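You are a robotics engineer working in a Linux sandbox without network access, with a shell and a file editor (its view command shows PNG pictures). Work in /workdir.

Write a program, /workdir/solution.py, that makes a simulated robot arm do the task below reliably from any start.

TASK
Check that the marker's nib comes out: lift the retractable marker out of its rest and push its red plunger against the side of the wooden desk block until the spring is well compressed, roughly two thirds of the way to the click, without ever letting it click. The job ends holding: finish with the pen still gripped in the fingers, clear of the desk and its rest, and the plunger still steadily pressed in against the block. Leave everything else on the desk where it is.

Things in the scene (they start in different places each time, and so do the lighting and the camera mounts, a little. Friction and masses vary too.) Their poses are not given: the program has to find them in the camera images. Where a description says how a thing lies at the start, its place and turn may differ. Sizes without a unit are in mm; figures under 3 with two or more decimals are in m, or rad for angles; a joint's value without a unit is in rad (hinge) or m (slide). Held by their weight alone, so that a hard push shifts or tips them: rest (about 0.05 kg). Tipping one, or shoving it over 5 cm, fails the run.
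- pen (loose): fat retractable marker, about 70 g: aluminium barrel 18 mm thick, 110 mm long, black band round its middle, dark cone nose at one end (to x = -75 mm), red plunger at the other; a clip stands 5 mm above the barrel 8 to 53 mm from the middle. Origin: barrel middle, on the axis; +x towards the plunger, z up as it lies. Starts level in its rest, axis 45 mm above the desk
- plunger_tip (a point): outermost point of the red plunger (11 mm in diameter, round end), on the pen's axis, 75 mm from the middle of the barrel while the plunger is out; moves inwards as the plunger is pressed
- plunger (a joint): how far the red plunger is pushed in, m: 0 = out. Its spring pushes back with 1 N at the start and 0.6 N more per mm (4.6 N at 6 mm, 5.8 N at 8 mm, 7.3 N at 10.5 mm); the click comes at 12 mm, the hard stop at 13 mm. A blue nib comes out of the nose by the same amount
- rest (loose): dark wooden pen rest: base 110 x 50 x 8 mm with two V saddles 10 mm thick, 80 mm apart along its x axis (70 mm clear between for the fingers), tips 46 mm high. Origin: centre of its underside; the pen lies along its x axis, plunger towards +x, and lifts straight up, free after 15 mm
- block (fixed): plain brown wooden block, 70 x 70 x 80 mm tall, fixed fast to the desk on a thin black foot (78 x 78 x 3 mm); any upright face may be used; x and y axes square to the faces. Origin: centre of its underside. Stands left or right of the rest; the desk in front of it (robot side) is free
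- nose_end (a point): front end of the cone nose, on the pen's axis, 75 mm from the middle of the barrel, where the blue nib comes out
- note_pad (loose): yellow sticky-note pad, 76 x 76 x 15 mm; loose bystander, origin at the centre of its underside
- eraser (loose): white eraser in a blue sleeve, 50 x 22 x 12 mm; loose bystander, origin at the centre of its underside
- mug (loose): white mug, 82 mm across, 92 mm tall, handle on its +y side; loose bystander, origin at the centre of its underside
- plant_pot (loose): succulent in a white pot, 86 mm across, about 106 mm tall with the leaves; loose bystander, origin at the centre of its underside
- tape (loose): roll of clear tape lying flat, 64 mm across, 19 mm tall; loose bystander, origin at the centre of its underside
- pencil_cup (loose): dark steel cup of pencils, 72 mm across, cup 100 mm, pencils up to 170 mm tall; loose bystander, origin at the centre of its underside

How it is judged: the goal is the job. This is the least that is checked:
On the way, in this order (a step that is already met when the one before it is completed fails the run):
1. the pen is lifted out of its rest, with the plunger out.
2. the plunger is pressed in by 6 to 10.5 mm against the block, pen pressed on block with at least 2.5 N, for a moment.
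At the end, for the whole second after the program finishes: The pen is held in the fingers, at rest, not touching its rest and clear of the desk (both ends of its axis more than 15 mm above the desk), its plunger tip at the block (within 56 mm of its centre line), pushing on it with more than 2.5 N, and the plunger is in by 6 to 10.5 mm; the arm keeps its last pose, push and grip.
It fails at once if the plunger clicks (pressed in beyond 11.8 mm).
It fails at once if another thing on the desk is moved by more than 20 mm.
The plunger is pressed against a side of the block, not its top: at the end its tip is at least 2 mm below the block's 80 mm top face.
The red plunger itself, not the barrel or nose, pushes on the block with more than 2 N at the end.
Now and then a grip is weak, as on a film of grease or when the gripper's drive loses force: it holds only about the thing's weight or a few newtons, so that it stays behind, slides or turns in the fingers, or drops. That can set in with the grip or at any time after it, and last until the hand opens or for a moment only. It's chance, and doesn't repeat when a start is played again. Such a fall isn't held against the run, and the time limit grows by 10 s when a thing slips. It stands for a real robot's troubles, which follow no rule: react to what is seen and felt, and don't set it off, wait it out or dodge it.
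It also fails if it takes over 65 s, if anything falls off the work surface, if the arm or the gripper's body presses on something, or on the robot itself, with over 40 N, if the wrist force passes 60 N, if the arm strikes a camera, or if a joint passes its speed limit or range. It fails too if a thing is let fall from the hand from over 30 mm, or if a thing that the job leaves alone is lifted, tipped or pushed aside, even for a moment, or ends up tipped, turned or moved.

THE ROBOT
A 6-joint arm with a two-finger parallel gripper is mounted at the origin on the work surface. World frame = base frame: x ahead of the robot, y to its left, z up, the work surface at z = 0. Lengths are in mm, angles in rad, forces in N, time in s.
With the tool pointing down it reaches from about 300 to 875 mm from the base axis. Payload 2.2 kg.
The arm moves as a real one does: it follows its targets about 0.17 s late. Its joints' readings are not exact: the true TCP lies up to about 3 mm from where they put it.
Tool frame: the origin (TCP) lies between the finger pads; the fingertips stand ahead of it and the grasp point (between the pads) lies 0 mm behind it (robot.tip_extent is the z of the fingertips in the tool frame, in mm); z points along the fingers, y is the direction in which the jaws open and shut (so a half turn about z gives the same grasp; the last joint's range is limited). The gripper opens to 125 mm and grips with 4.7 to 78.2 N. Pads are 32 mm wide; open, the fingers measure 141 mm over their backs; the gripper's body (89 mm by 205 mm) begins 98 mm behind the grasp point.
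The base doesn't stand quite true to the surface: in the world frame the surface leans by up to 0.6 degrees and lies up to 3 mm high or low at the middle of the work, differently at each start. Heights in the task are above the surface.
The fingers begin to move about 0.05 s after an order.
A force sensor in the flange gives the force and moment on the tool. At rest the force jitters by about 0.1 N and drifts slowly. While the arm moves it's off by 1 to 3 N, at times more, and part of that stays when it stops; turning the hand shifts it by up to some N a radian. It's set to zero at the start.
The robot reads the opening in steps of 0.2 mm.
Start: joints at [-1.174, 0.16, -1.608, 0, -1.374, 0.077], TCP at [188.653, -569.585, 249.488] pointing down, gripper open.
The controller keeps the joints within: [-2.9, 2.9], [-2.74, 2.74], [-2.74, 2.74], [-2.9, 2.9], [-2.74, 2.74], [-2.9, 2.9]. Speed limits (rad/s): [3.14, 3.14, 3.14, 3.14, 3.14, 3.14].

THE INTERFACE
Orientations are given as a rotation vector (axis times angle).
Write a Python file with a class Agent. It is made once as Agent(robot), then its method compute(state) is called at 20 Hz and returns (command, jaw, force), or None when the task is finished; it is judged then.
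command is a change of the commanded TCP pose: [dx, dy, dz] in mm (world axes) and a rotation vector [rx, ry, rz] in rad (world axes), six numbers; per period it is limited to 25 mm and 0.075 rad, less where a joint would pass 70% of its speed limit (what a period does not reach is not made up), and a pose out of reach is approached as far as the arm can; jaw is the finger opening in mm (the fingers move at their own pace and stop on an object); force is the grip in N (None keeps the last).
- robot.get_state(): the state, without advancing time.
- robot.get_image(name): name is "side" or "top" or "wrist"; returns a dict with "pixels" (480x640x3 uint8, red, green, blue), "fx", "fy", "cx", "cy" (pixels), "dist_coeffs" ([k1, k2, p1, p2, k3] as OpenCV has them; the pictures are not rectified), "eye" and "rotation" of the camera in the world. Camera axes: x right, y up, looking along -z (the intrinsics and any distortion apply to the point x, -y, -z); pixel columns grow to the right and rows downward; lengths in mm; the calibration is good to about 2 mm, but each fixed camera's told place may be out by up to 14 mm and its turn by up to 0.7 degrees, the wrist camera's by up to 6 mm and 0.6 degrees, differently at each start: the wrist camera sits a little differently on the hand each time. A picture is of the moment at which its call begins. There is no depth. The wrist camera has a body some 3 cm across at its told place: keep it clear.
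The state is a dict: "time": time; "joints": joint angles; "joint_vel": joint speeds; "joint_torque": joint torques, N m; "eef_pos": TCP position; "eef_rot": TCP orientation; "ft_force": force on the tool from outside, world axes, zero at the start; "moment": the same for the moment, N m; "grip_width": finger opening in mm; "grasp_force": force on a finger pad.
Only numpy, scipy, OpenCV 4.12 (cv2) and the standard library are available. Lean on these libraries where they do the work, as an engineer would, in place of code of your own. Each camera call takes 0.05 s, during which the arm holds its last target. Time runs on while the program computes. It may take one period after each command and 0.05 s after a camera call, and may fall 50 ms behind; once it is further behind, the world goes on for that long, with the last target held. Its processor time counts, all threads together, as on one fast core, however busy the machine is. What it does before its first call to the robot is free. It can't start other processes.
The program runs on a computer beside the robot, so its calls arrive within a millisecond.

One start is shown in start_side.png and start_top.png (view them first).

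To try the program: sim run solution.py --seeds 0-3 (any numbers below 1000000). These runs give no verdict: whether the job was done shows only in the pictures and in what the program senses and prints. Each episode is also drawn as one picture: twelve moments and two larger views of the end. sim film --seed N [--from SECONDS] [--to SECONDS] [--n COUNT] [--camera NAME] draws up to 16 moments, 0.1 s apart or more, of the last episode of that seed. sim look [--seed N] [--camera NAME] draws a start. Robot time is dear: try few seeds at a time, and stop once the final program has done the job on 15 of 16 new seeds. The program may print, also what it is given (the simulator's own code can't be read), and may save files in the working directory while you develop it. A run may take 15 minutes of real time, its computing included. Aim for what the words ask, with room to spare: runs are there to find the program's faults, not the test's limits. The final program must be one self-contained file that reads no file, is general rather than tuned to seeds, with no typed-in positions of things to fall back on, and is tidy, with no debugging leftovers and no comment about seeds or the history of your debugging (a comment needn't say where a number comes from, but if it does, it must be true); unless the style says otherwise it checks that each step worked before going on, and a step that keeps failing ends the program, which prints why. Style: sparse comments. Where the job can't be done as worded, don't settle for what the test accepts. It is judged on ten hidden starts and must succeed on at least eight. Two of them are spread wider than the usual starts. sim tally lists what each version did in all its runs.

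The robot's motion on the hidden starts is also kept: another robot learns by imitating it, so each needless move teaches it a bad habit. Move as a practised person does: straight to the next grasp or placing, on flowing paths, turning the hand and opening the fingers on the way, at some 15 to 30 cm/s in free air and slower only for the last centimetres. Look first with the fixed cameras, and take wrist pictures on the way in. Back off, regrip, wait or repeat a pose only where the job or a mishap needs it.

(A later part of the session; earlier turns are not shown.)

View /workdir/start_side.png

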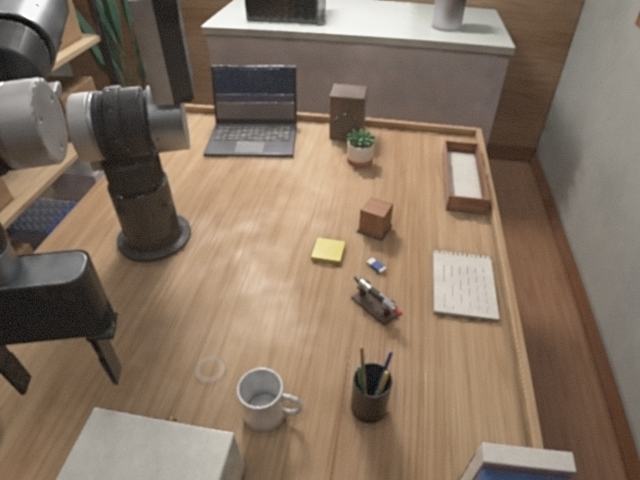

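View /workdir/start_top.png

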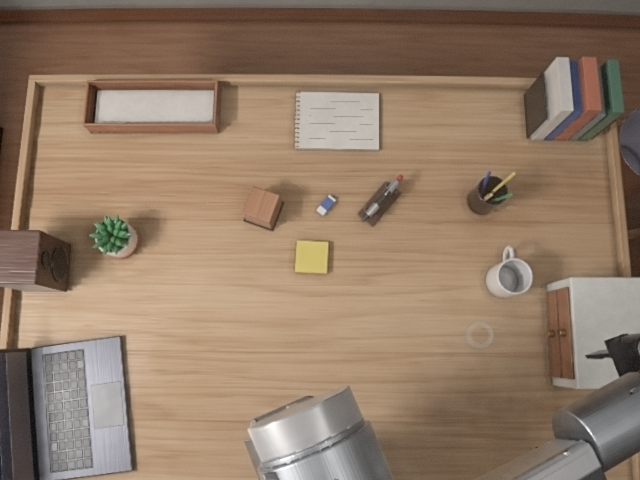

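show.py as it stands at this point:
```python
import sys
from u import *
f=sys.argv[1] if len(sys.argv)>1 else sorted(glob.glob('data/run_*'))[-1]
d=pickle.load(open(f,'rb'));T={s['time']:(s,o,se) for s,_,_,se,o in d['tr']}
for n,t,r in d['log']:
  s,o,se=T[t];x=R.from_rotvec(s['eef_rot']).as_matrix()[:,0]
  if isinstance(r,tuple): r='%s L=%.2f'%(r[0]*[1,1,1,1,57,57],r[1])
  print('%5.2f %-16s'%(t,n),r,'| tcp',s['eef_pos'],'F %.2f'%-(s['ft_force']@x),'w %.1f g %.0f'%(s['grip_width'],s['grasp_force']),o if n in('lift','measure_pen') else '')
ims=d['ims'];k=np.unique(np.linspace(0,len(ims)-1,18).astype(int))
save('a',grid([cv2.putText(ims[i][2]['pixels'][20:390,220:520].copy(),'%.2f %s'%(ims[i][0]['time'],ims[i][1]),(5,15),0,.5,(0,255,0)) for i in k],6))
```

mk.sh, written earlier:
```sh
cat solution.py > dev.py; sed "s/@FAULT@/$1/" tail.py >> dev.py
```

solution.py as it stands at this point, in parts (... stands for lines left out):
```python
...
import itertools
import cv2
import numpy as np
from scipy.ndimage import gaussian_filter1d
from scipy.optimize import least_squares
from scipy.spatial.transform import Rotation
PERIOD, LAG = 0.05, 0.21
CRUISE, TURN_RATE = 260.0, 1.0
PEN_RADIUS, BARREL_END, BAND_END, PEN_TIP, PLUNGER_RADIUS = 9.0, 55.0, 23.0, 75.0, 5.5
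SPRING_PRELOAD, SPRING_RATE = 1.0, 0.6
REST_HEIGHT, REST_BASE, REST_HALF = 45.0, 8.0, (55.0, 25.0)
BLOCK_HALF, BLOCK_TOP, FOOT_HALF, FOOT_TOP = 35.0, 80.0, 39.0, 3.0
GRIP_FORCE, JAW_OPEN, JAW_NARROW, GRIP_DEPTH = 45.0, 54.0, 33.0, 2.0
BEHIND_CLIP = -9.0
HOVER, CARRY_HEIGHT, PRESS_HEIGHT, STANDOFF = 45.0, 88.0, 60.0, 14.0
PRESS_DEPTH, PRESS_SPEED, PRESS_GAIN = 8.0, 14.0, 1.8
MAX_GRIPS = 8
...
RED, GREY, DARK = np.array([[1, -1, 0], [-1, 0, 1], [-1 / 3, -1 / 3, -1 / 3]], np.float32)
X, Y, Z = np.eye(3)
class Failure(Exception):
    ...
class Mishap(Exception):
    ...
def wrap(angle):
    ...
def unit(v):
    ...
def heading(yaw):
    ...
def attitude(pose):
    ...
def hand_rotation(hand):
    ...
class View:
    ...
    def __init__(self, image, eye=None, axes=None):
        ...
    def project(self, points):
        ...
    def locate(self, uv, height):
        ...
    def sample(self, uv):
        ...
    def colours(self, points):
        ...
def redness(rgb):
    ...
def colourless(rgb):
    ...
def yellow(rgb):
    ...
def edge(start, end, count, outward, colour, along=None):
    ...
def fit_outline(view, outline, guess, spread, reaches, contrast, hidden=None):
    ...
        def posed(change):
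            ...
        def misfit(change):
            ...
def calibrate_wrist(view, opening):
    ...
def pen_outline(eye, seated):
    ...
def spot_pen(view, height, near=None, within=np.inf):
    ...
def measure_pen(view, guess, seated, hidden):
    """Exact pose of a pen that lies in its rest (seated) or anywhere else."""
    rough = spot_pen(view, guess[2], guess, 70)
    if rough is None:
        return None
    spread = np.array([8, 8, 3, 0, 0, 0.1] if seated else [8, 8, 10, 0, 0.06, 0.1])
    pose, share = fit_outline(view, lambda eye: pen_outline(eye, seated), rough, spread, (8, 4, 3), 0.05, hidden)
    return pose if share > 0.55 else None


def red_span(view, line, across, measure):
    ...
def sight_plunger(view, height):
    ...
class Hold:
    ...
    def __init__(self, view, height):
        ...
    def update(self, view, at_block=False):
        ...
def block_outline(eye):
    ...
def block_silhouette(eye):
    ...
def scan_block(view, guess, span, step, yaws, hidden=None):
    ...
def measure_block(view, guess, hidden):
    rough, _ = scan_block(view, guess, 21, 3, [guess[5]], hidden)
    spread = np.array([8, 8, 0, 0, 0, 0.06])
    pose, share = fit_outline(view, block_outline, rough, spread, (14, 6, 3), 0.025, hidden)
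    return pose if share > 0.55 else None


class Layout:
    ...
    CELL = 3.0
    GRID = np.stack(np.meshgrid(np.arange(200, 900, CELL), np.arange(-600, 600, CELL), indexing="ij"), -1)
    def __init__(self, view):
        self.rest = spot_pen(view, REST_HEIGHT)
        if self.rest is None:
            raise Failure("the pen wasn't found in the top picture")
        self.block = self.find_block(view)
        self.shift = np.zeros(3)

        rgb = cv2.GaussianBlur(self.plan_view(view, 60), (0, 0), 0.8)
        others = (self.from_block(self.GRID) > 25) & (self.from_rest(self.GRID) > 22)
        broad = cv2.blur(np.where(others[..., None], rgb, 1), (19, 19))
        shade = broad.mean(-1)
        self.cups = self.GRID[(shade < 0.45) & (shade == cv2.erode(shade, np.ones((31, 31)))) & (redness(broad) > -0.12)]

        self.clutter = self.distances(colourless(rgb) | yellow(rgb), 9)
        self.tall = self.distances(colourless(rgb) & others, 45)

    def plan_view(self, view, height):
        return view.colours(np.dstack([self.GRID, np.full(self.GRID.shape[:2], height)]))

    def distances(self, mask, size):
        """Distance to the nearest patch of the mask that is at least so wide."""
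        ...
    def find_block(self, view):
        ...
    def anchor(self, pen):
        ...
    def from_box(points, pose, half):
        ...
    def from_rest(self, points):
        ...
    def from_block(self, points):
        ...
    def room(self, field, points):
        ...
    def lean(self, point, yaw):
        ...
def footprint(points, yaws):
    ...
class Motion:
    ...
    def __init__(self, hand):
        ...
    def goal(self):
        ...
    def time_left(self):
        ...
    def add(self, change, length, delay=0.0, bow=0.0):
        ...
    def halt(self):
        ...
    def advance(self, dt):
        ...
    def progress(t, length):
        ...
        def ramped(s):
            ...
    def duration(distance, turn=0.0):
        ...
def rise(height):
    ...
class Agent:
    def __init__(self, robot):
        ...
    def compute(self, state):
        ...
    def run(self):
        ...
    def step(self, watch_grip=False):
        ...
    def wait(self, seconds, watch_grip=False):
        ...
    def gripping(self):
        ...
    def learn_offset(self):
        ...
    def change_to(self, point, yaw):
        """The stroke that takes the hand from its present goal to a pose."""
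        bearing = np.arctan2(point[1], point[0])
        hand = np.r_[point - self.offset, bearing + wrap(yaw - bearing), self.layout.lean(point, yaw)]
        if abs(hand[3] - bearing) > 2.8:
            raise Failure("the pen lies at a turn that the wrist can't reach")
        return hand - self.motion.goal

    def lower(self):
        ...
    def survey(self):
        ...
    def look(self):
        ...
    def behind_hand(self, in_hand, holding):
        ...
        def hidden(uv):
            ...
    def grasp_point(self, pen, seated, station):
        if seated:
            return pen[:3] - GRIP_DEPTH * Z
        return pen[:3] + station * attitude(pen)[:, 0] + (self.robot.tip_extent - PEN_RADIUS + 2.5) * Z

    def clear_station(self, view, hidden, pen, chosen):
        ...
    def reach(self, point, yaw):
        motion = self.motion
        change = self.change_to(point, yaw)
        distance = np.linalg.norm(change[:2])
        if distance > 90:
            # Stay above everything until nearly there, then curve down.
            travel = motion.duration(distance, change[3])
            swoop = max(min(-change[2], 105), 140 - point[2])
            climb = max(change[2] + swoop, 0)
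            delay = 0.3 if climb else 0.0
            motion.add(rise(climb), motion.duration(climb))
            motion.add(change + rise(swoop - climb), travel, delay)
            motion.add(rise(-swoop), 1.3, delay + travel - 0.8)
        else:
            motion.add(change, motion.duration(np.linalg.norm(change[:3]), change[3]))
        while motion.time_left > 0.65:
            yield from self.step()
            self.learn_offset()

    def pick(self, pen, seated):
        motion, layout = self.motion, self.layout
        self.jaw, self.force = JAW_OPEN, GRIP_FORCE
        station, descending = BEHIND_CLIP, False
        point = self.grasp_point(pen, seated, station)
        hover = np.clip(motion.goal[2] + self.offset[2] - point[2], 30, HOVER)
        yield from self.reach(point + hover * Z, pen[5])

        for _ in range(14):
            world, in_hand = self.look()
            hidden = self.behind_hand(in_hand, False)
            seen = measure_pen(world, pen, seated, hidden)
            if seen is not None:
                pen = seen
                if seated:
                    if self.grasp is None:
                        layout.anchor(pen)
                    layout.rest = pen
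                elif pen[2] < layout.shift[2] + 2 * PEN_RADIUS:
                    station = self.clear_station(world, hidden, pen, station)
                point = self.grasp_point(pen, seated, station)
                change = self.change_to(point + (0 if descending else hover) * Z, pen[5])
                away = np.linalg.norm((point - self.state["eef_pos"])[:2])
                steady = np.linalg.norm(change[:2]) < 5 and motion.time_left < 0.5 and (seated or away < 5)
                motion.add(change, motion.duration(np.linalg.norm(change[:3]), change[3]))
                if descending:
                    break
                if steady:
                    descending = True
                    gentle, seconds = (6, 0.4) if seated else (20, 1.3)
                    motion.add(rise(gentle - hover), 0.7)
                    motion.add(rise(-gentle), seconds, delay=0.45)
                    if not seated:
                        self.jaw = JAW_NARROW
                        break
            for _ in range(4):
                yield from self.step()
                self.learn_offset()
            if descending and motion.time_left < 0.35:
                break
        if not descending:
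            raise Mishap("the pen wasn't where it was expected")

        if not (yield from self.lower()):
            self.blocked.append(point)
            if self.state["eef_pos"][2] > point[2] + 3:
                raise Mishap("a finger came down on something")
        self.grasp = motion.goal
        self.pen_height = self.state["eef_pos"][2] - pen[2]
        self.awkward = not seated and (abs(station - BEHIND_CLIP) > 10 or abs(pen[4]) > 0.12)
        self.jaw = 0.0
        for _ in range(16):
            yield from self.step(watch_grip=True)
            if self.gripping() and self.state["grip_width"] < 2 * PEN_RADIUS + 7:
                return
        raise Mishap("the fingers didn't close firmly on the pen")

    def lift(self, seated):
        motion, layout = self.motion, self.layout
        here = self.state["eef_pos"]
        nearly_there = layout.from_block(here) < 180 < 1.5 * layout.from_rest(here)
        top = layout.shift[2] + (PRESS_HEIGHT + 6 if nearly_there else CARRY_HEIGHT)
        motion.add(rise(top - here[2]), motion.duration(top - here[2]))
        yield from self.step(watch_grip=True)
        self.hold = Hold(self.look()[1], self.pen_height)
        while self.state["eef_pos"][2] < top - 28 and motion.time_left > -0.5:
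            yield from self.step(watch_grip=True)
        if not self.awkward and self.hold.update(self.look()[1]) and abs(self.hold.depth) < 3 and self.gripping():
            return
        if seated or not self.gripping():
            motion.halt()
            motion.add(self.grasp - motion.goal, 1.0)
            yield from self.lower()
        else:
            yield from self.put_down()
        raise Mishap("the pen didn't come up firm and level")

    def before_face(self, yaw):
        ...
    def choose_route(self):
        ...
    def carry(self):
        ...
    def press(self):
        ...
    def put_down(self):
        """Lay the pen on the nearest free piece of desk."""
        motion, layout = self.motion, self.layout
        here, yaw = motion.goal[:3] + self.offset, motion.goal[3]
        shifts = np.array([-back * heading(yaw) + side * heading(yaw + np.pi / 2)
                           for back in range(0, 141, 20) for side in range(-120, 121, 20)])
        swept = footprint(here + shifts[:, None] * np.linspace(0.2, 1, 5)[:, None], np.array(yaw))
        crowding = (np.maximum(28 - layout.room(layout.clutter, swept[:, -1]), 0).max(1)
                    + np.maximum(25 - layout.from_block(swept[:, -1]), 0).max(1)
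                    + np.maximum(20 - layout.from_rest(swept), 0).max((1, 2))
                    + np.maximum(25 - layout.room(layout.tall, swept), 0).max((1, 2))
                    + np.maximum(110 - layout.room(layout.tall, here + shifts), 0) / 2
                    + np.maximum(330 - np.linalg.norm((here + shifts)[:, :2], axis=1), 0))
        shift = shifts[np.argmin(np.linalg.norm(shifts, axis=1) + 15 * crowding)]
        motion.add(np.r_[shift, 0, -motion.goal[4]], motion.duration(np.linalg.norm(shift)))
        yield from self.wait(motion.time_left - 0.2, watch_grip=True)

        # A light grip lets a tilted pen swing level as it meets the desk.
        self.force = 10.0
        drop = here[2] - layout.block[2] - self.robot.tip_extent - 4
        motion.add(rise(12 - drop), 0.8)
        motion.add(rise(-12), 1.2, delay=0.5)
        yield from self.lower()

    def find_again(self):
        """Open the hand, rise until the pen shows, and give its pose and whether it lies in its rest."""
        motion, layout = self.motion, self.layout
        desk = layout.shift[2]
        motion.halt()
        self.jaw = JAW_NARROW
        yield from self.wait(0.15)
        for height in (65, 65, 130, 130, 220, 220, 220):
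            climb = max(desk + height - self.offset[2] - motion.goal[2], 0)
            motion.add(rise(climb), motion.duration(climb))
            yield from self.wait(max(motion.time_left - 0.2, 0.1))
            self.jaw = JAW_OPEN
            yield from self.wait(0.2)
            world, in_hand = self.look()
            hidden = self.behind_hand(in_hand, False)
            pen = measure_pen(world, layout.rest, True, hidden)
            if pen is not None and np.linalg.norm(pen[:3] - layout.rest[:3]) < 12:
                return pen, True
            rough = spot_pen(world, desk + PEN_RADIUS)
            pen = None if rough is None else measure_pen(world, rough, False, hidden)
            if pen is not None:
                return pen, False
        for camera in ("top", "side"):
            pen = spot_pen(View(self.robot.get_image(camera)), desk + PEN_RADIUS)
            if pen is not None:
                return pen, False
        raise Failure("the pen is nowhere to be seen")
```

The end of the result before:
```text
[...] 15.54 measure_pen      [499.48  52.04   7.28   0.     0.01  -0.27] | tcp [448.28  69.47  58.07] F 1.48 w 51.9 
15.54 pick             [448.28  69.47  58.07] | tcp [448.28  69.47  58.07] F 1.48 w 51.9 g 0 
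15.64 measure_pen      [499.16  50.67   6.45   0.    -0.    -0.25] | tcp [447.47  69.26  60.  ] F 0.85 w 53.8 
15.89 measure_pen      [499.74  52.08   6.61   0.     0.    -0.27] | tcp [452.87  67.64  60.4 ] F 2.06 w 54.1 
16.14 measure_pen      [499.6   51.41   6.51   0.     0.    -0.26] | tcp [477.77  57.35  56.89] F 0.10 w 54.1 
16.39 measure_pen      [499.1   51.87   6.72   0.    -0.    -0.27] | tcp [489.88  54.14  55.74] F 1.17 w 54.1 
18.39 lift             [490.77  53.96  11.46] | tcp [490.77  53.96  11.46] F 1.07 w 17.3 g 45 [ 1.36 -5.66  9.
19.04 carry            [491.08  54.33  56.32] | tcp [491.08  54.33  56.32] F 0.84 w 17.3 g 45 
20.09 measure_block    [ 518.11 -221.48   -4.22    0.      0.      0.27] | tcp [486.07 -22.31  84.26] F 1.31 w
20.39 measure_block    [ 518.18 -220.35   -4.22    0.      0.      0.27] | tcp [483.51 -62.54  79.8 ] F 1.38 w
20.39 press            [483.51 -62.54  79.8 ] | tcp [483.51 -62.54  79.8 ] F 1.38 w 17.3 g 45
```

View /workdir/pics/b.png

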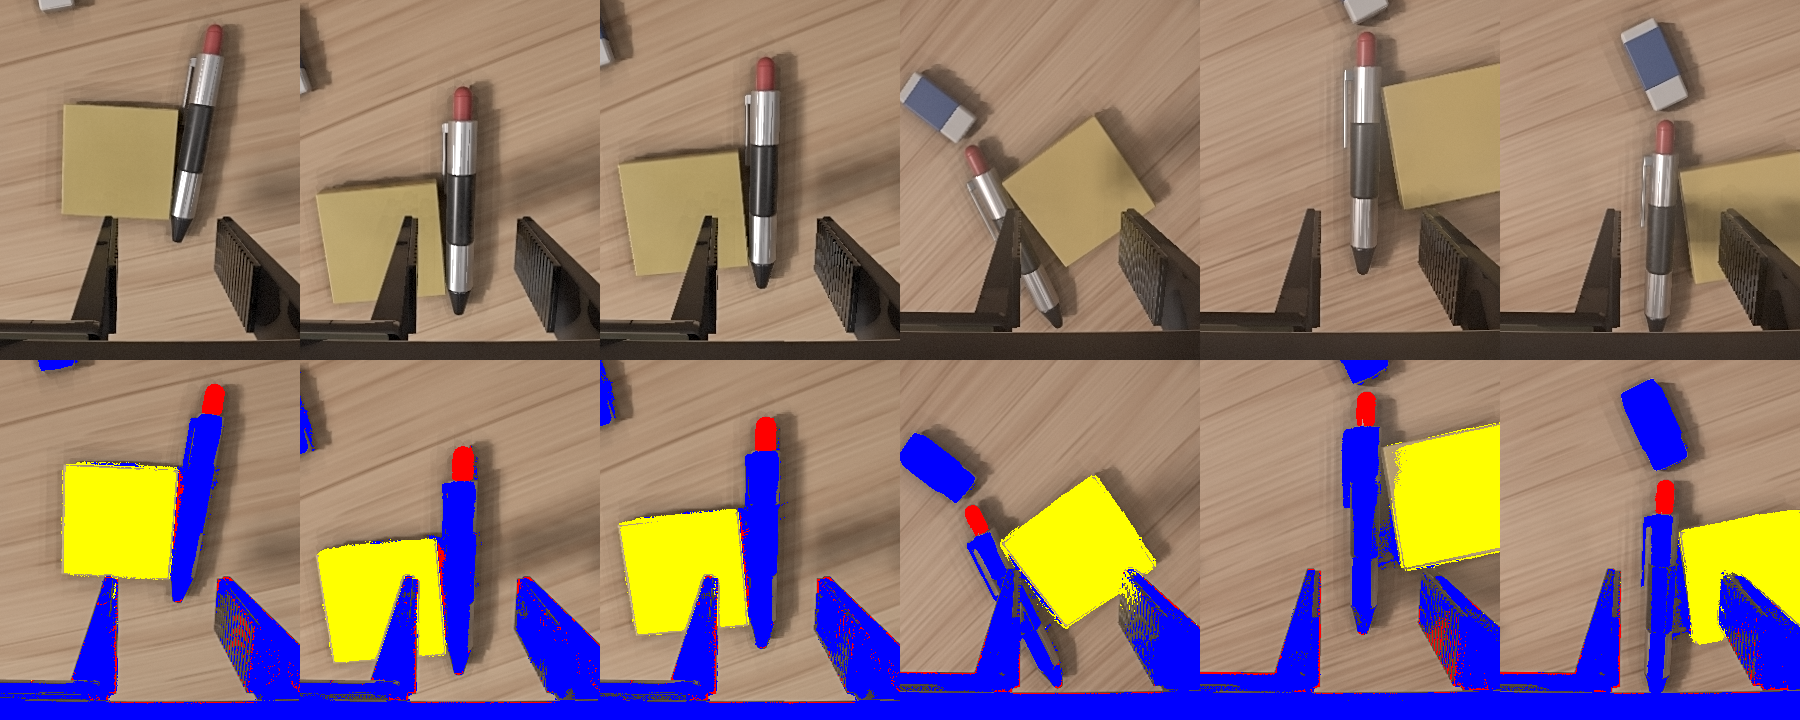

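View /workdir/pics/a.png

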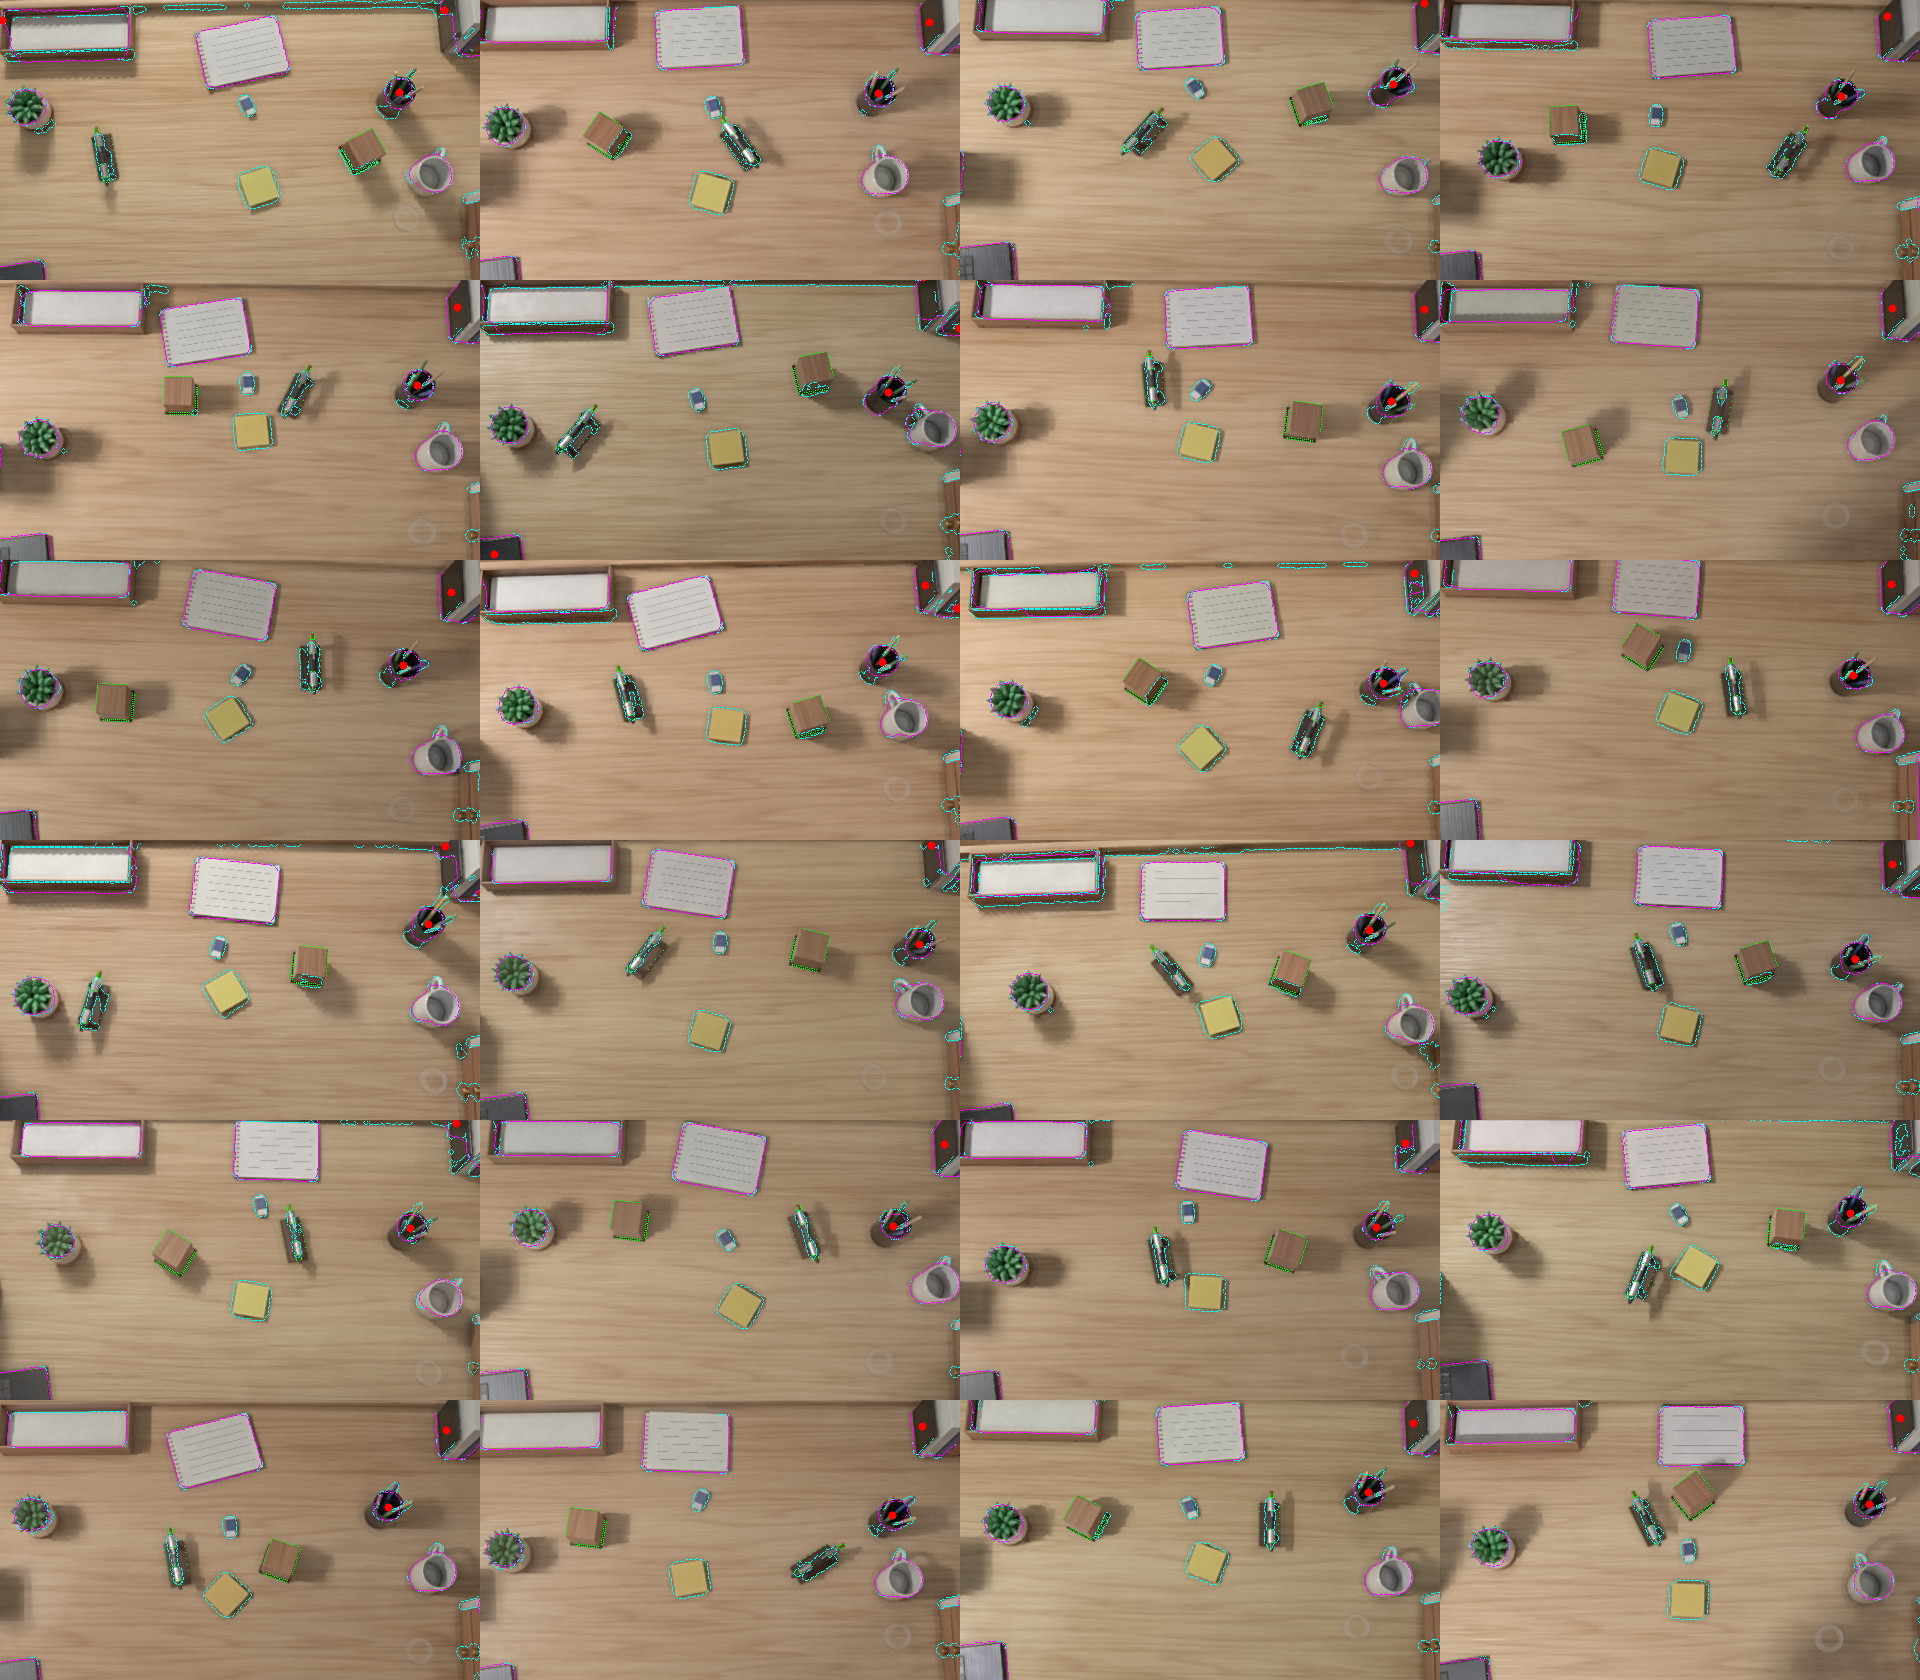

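```bash
cd /workdir; python3 - <<'E'
s=open('solution.py').read()
def rep(a,b):
    global s
    assert s.count(a)==1,a
    s=s.replace(a,b)
rep("""        self.clutter = self.distances(colourless(rgb) | yellow(rgb), 9)
        self.tall = self.distances(colourless(rgb) & others, 45)
""","""        self.tall = self.distances(colourless(rgb) & others, 45)
        low = cv2.GaussianBlur(self.plan_view(view, 12), (0, 0), 0.8)
        self.clutter = self.distances(colourless(low) | yellow(low), 9)
""")
rep("""    return pose if share > 0.55 else None


def red_span""","""    if abs(pose[4]) < 0.1:
        pose[4] = 0.0
    return pose if share > 0.55 else None


def red_span""")
rep("abs(hand[3] - bearing) > 2.8","abs(hand[3] - bearing) > 2.7")
rep("""        return pen[:3] + station * attitude(pen)[:, 0] + (self.robot.tip_extent - PEN_RADIUS + 2.5) * Z
""","""        point = pen[:3] + station * attitude(pen)[:, 0]
        clearance = 2.5 + JAW_NARROW / 2 * abs(self.layout.lean(point, pen[5]))
        return point + (self.robot.tip_extent - PEN_RADIUS + clearance) * Z
""")
rep("        if distance > 90:\n","        if distance > 90 or (distance > 25 and self.layout.from_block(point - change[:3] / 2) < 60):\n")
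rep("        hover = np.clip(motion.goal[2] + self.offset[2] - point[2], 30, HOVER)\n","        hover = np.clip(motion.goal[2] + self.offset[2] - point[2], 30, HOVER) if seated else HOVER + 8\n")
rep("(65, 65, 130, 130, 220, 220, 220)","(68, 68, 130, 130, 220, 220)")
rep("""        self.awkward = not seated and (abs(station - BEHIND_CLIP) > 10 or abs(pen[4]) > 0.12)
""","""        self.station = 0.0 if seated else station
        self.awkward = not seated and (abs(station - BEHIND_CLIP) > 10 or pen[4] != 0)
""")
rep("""        if not self.awkward and self.hold.update(""","""        if self.awkward:
            yield from self.put_down()
            raise Mishap("the pen could only be taken askew or by one end")
        if self.hold.update(""")
rep("""        swept = footprint(here + shifts[:, None] * np.linspace(0.2, 1, 5)[:, None], np.array(yaw))
""","""        middle = here - self.station * heading(yaw)
        swept = footprint(middle + shifts[:, None] * np.linspace(0.2, 1, 5)[:, None], np.array(yaw))
""")
rep("np.maximum(25 - layout.from_block(swept[:, -1]), 0).max(1)","np.maximum(22 - layout.from_block(swept), 0).max((1, 2))")
open('solution.py','w').write(s)
E
cat >> tail.py <<'E'
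if FAULT == "lean": Layout.lean = lambda s, p, y: -0.3
E
sh mk.sh lean; sim run dev.py --seeds 11,20; python3 show.py | cut -c1-130
```

View /workdir/pics/a.png

```text
seed 11: ran (9.52 s, 0.12 s of it while the program computed)
  peaks (forces smoothed over 0.04 s; joint_speed as a share of its limit): {'wrist_N': 6.08, 'joint_speed': 0.24}
  printed:
    Holding the plunger 8.0 mm in, pushing with about 6.3 N.
    data/run_1799225116830279574.pkl
seed 20: ran (10.52 s, 0.12 s of it while the program computed)
  peaks (forces smoothed over 0.04 s; joint_speed as a share of its limit): {'wrist_N': 6.01, 'joint_speed': 0.21}
  printed:
    Holding the plunger 8.1 mm in, pushing with about 5.7 N.
    data/run_1799225112930092252.pkl
seed 11 drawn, picture: /workdir/pics/film_42_11.png
seed 20 drawn, picture: /workdir/pics/film_42_20.png
2 run
 0.00 pick             [ 187.52 -564.46  243.85] | tcp [ 187.52 -564.46  243.85] F -0.00 w 125.0 g 0 
 2.42 measure_pen      [ 483.43 -253.03   37.12    0.      0.     -0.4 ] | tcp [ 468.22 -261.74  170.22] F -2.67 w 54.1 g 0 [ 1.75
 2.67 measure_pen      [ 483.11 -253.45   36.18    0.      0.     -0.41] | tcp [ 476.6  -256.01  130.14] F -1.72 w 54.1 g 0 [ 1.68
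 2.92 measure_pen      [ 483.82 -252.44   39.66    0.      0.     -0.42] | tcp [ 482.64 -256.01   90.53] F -1.69 w 54.1 g 0 [ 1.47
 3.87 lift             [ 483.86 -253.95   38.17] | tcp [ 483.86 -253.95   38.17] F -1.29 w 17.3 g 45 [ 1.47 -3.68  5.54]
 4.37 held             True tip [74.05  0.   -1.47] h -1.1 d -0.75 mid 0.30 | tcp [ 482.34 -253.88   59.25] F -2.60 w 17.3 g 45 
 4.37 carry            [ 482.34 -253.88   59.25] | tcp [ 482.34 -253.88   59.25] F -2.60 w 17.3 g 45 
 5.77 held             True tip [74.14  0.    0.11] h -1.1 d -0.63 mid 0.30 | tcp [516.32 -66.23  83.12] F -0.62 w 17.3 g 45 
 5.77 measure_block    [609.52 144.19  -5.34   0.     0.     0.99] | tcp [516.32 -66.23  83.12] F -0.62 w 17.3 g 45 
 6.07 held             True tip [74.29  0.   -0.28] h -1.1 d -0.29 mid 0.30 | tcp [529.21  -7.06  79.07] F -2.47 w 17.3 g 45 
 6.07 measure_block    [609.91 144.93  -5.34   0.     0.     0.99] | tcp [529.21  -7.06  79.07] F -2.47 w 17.3 g 45 
 6.07 press            [529.21  -7.06  79.07] | tcp [529.21  -7.06  79.07] F -2.47 w 17.3 g 45 
 6.57 held             True tip [74.44  0.   -1.47] h -1.1 d -0.81 mid 0.30 | tcp [540.98  41.94  53.94] F -2.31 w 17.3 g 45 
 6.67 held             True tip [74.44  0.   -1.47] h -1.1 d -0.81 mid 0.30 | tcp [543.46  44.72  53.86] F -3.27 w 17.3 g 45 
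 6.77 held             True tip [74.44  0.   -1.47] h -1.1 d -0.63 mid 0.30 | tcp [545.84  46.79  54.47] F -3.17 w 17.3 g 45 
 6.87 held             True tip [74.39  0.   -1.08] h -1.1 d -0.23 mid 0.30 | tcp [547.24  48.59  54.48] F -3.24 w 17.3 g 45 
 6.97 held             True tip [74.39  0.   -1.08] h -1.1 d -1.84 mid 0.30 | tcp [548.38  50.13  54.48] F -3.29 w 17.3 g 45 
 7.07 held             True tip [74.39  0.   -1.08] h -1.1 d -1.04 mid 0.30 | tcp [549.    51.12  54.49] F -1.97 w 17.3 g 45 
 7.17 held             True tip [74.44  0.   -1.47] h -1.1 d -0.10 mid 0.30 | tcp [549.2  51.9  54.2] F -1.36 w 17.3 g 45 
 7.27 held             True tip [74.39  0.   -1.08] h -1.1 d 1.12 mid 0.30 | tcp [549.85  52.91  54.19] F -1.34 w 17.3 g 45 
 7.37 held             True tip [74.49  0.   -1.86] h -1.1 d 2.54 mid 0.30 | tcp [550.52  53.96  54.18] F -0.27 w 17.3 g 45 
 7.47 held             True tip [74.54  0.   -2.25] h -1.1 d 3.73 mid 0.30 | tcp [551.2   55.02  54.17] F 1.05 w 17.3 g 45 
 7.57 held             True tip [74.49  0.   -1.86] h -1.1 d 4.86 mid 0.30 | tcp [551.85  56.03  54.16] F 1.72 w 17.3 g 45 
 7.67 held             True tip [74.69  0.   -2.64] h -1.1 d 6.08 mid 0.30 | tcp [552.45  56.94  54.15] F 1.88 w 17.3 g 45 
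 7.77 held             True tip [74.73  0.   -2.25] h -1.1 d 6.95 mid 0.30 | tcp [552.85  57.6   54.15] F 2.84 w 17.3 g 45 
 7.87 held             True tip [74.73  0.   -2.25] h -1.1 d 7.67 mid 0.30 | tcp [553.1   57.99  54.15] F 3.03 w 17.3 g 45 
 7.97 held             True tip [74.73  0.   -2.25] h -1.1 d 7.85 mid 0.30 | tcp [553.27  58.26  54.14] F 3.04 w 17.3 g 45 
 8.07 held             True tip [74.73  0.   -2.25] h -1.1 d 8.11 mid 0.30 | tcp [553.26  58.41  54.06] F 3.46 w 17.3 g 45 
 8.17 held             True tip [74.73  0.   -2.25] h -1.1 d 8.02 mid 0.30 | tcp [553.23  58.46  53.99] F 2.95 w 17.3 g 45
```

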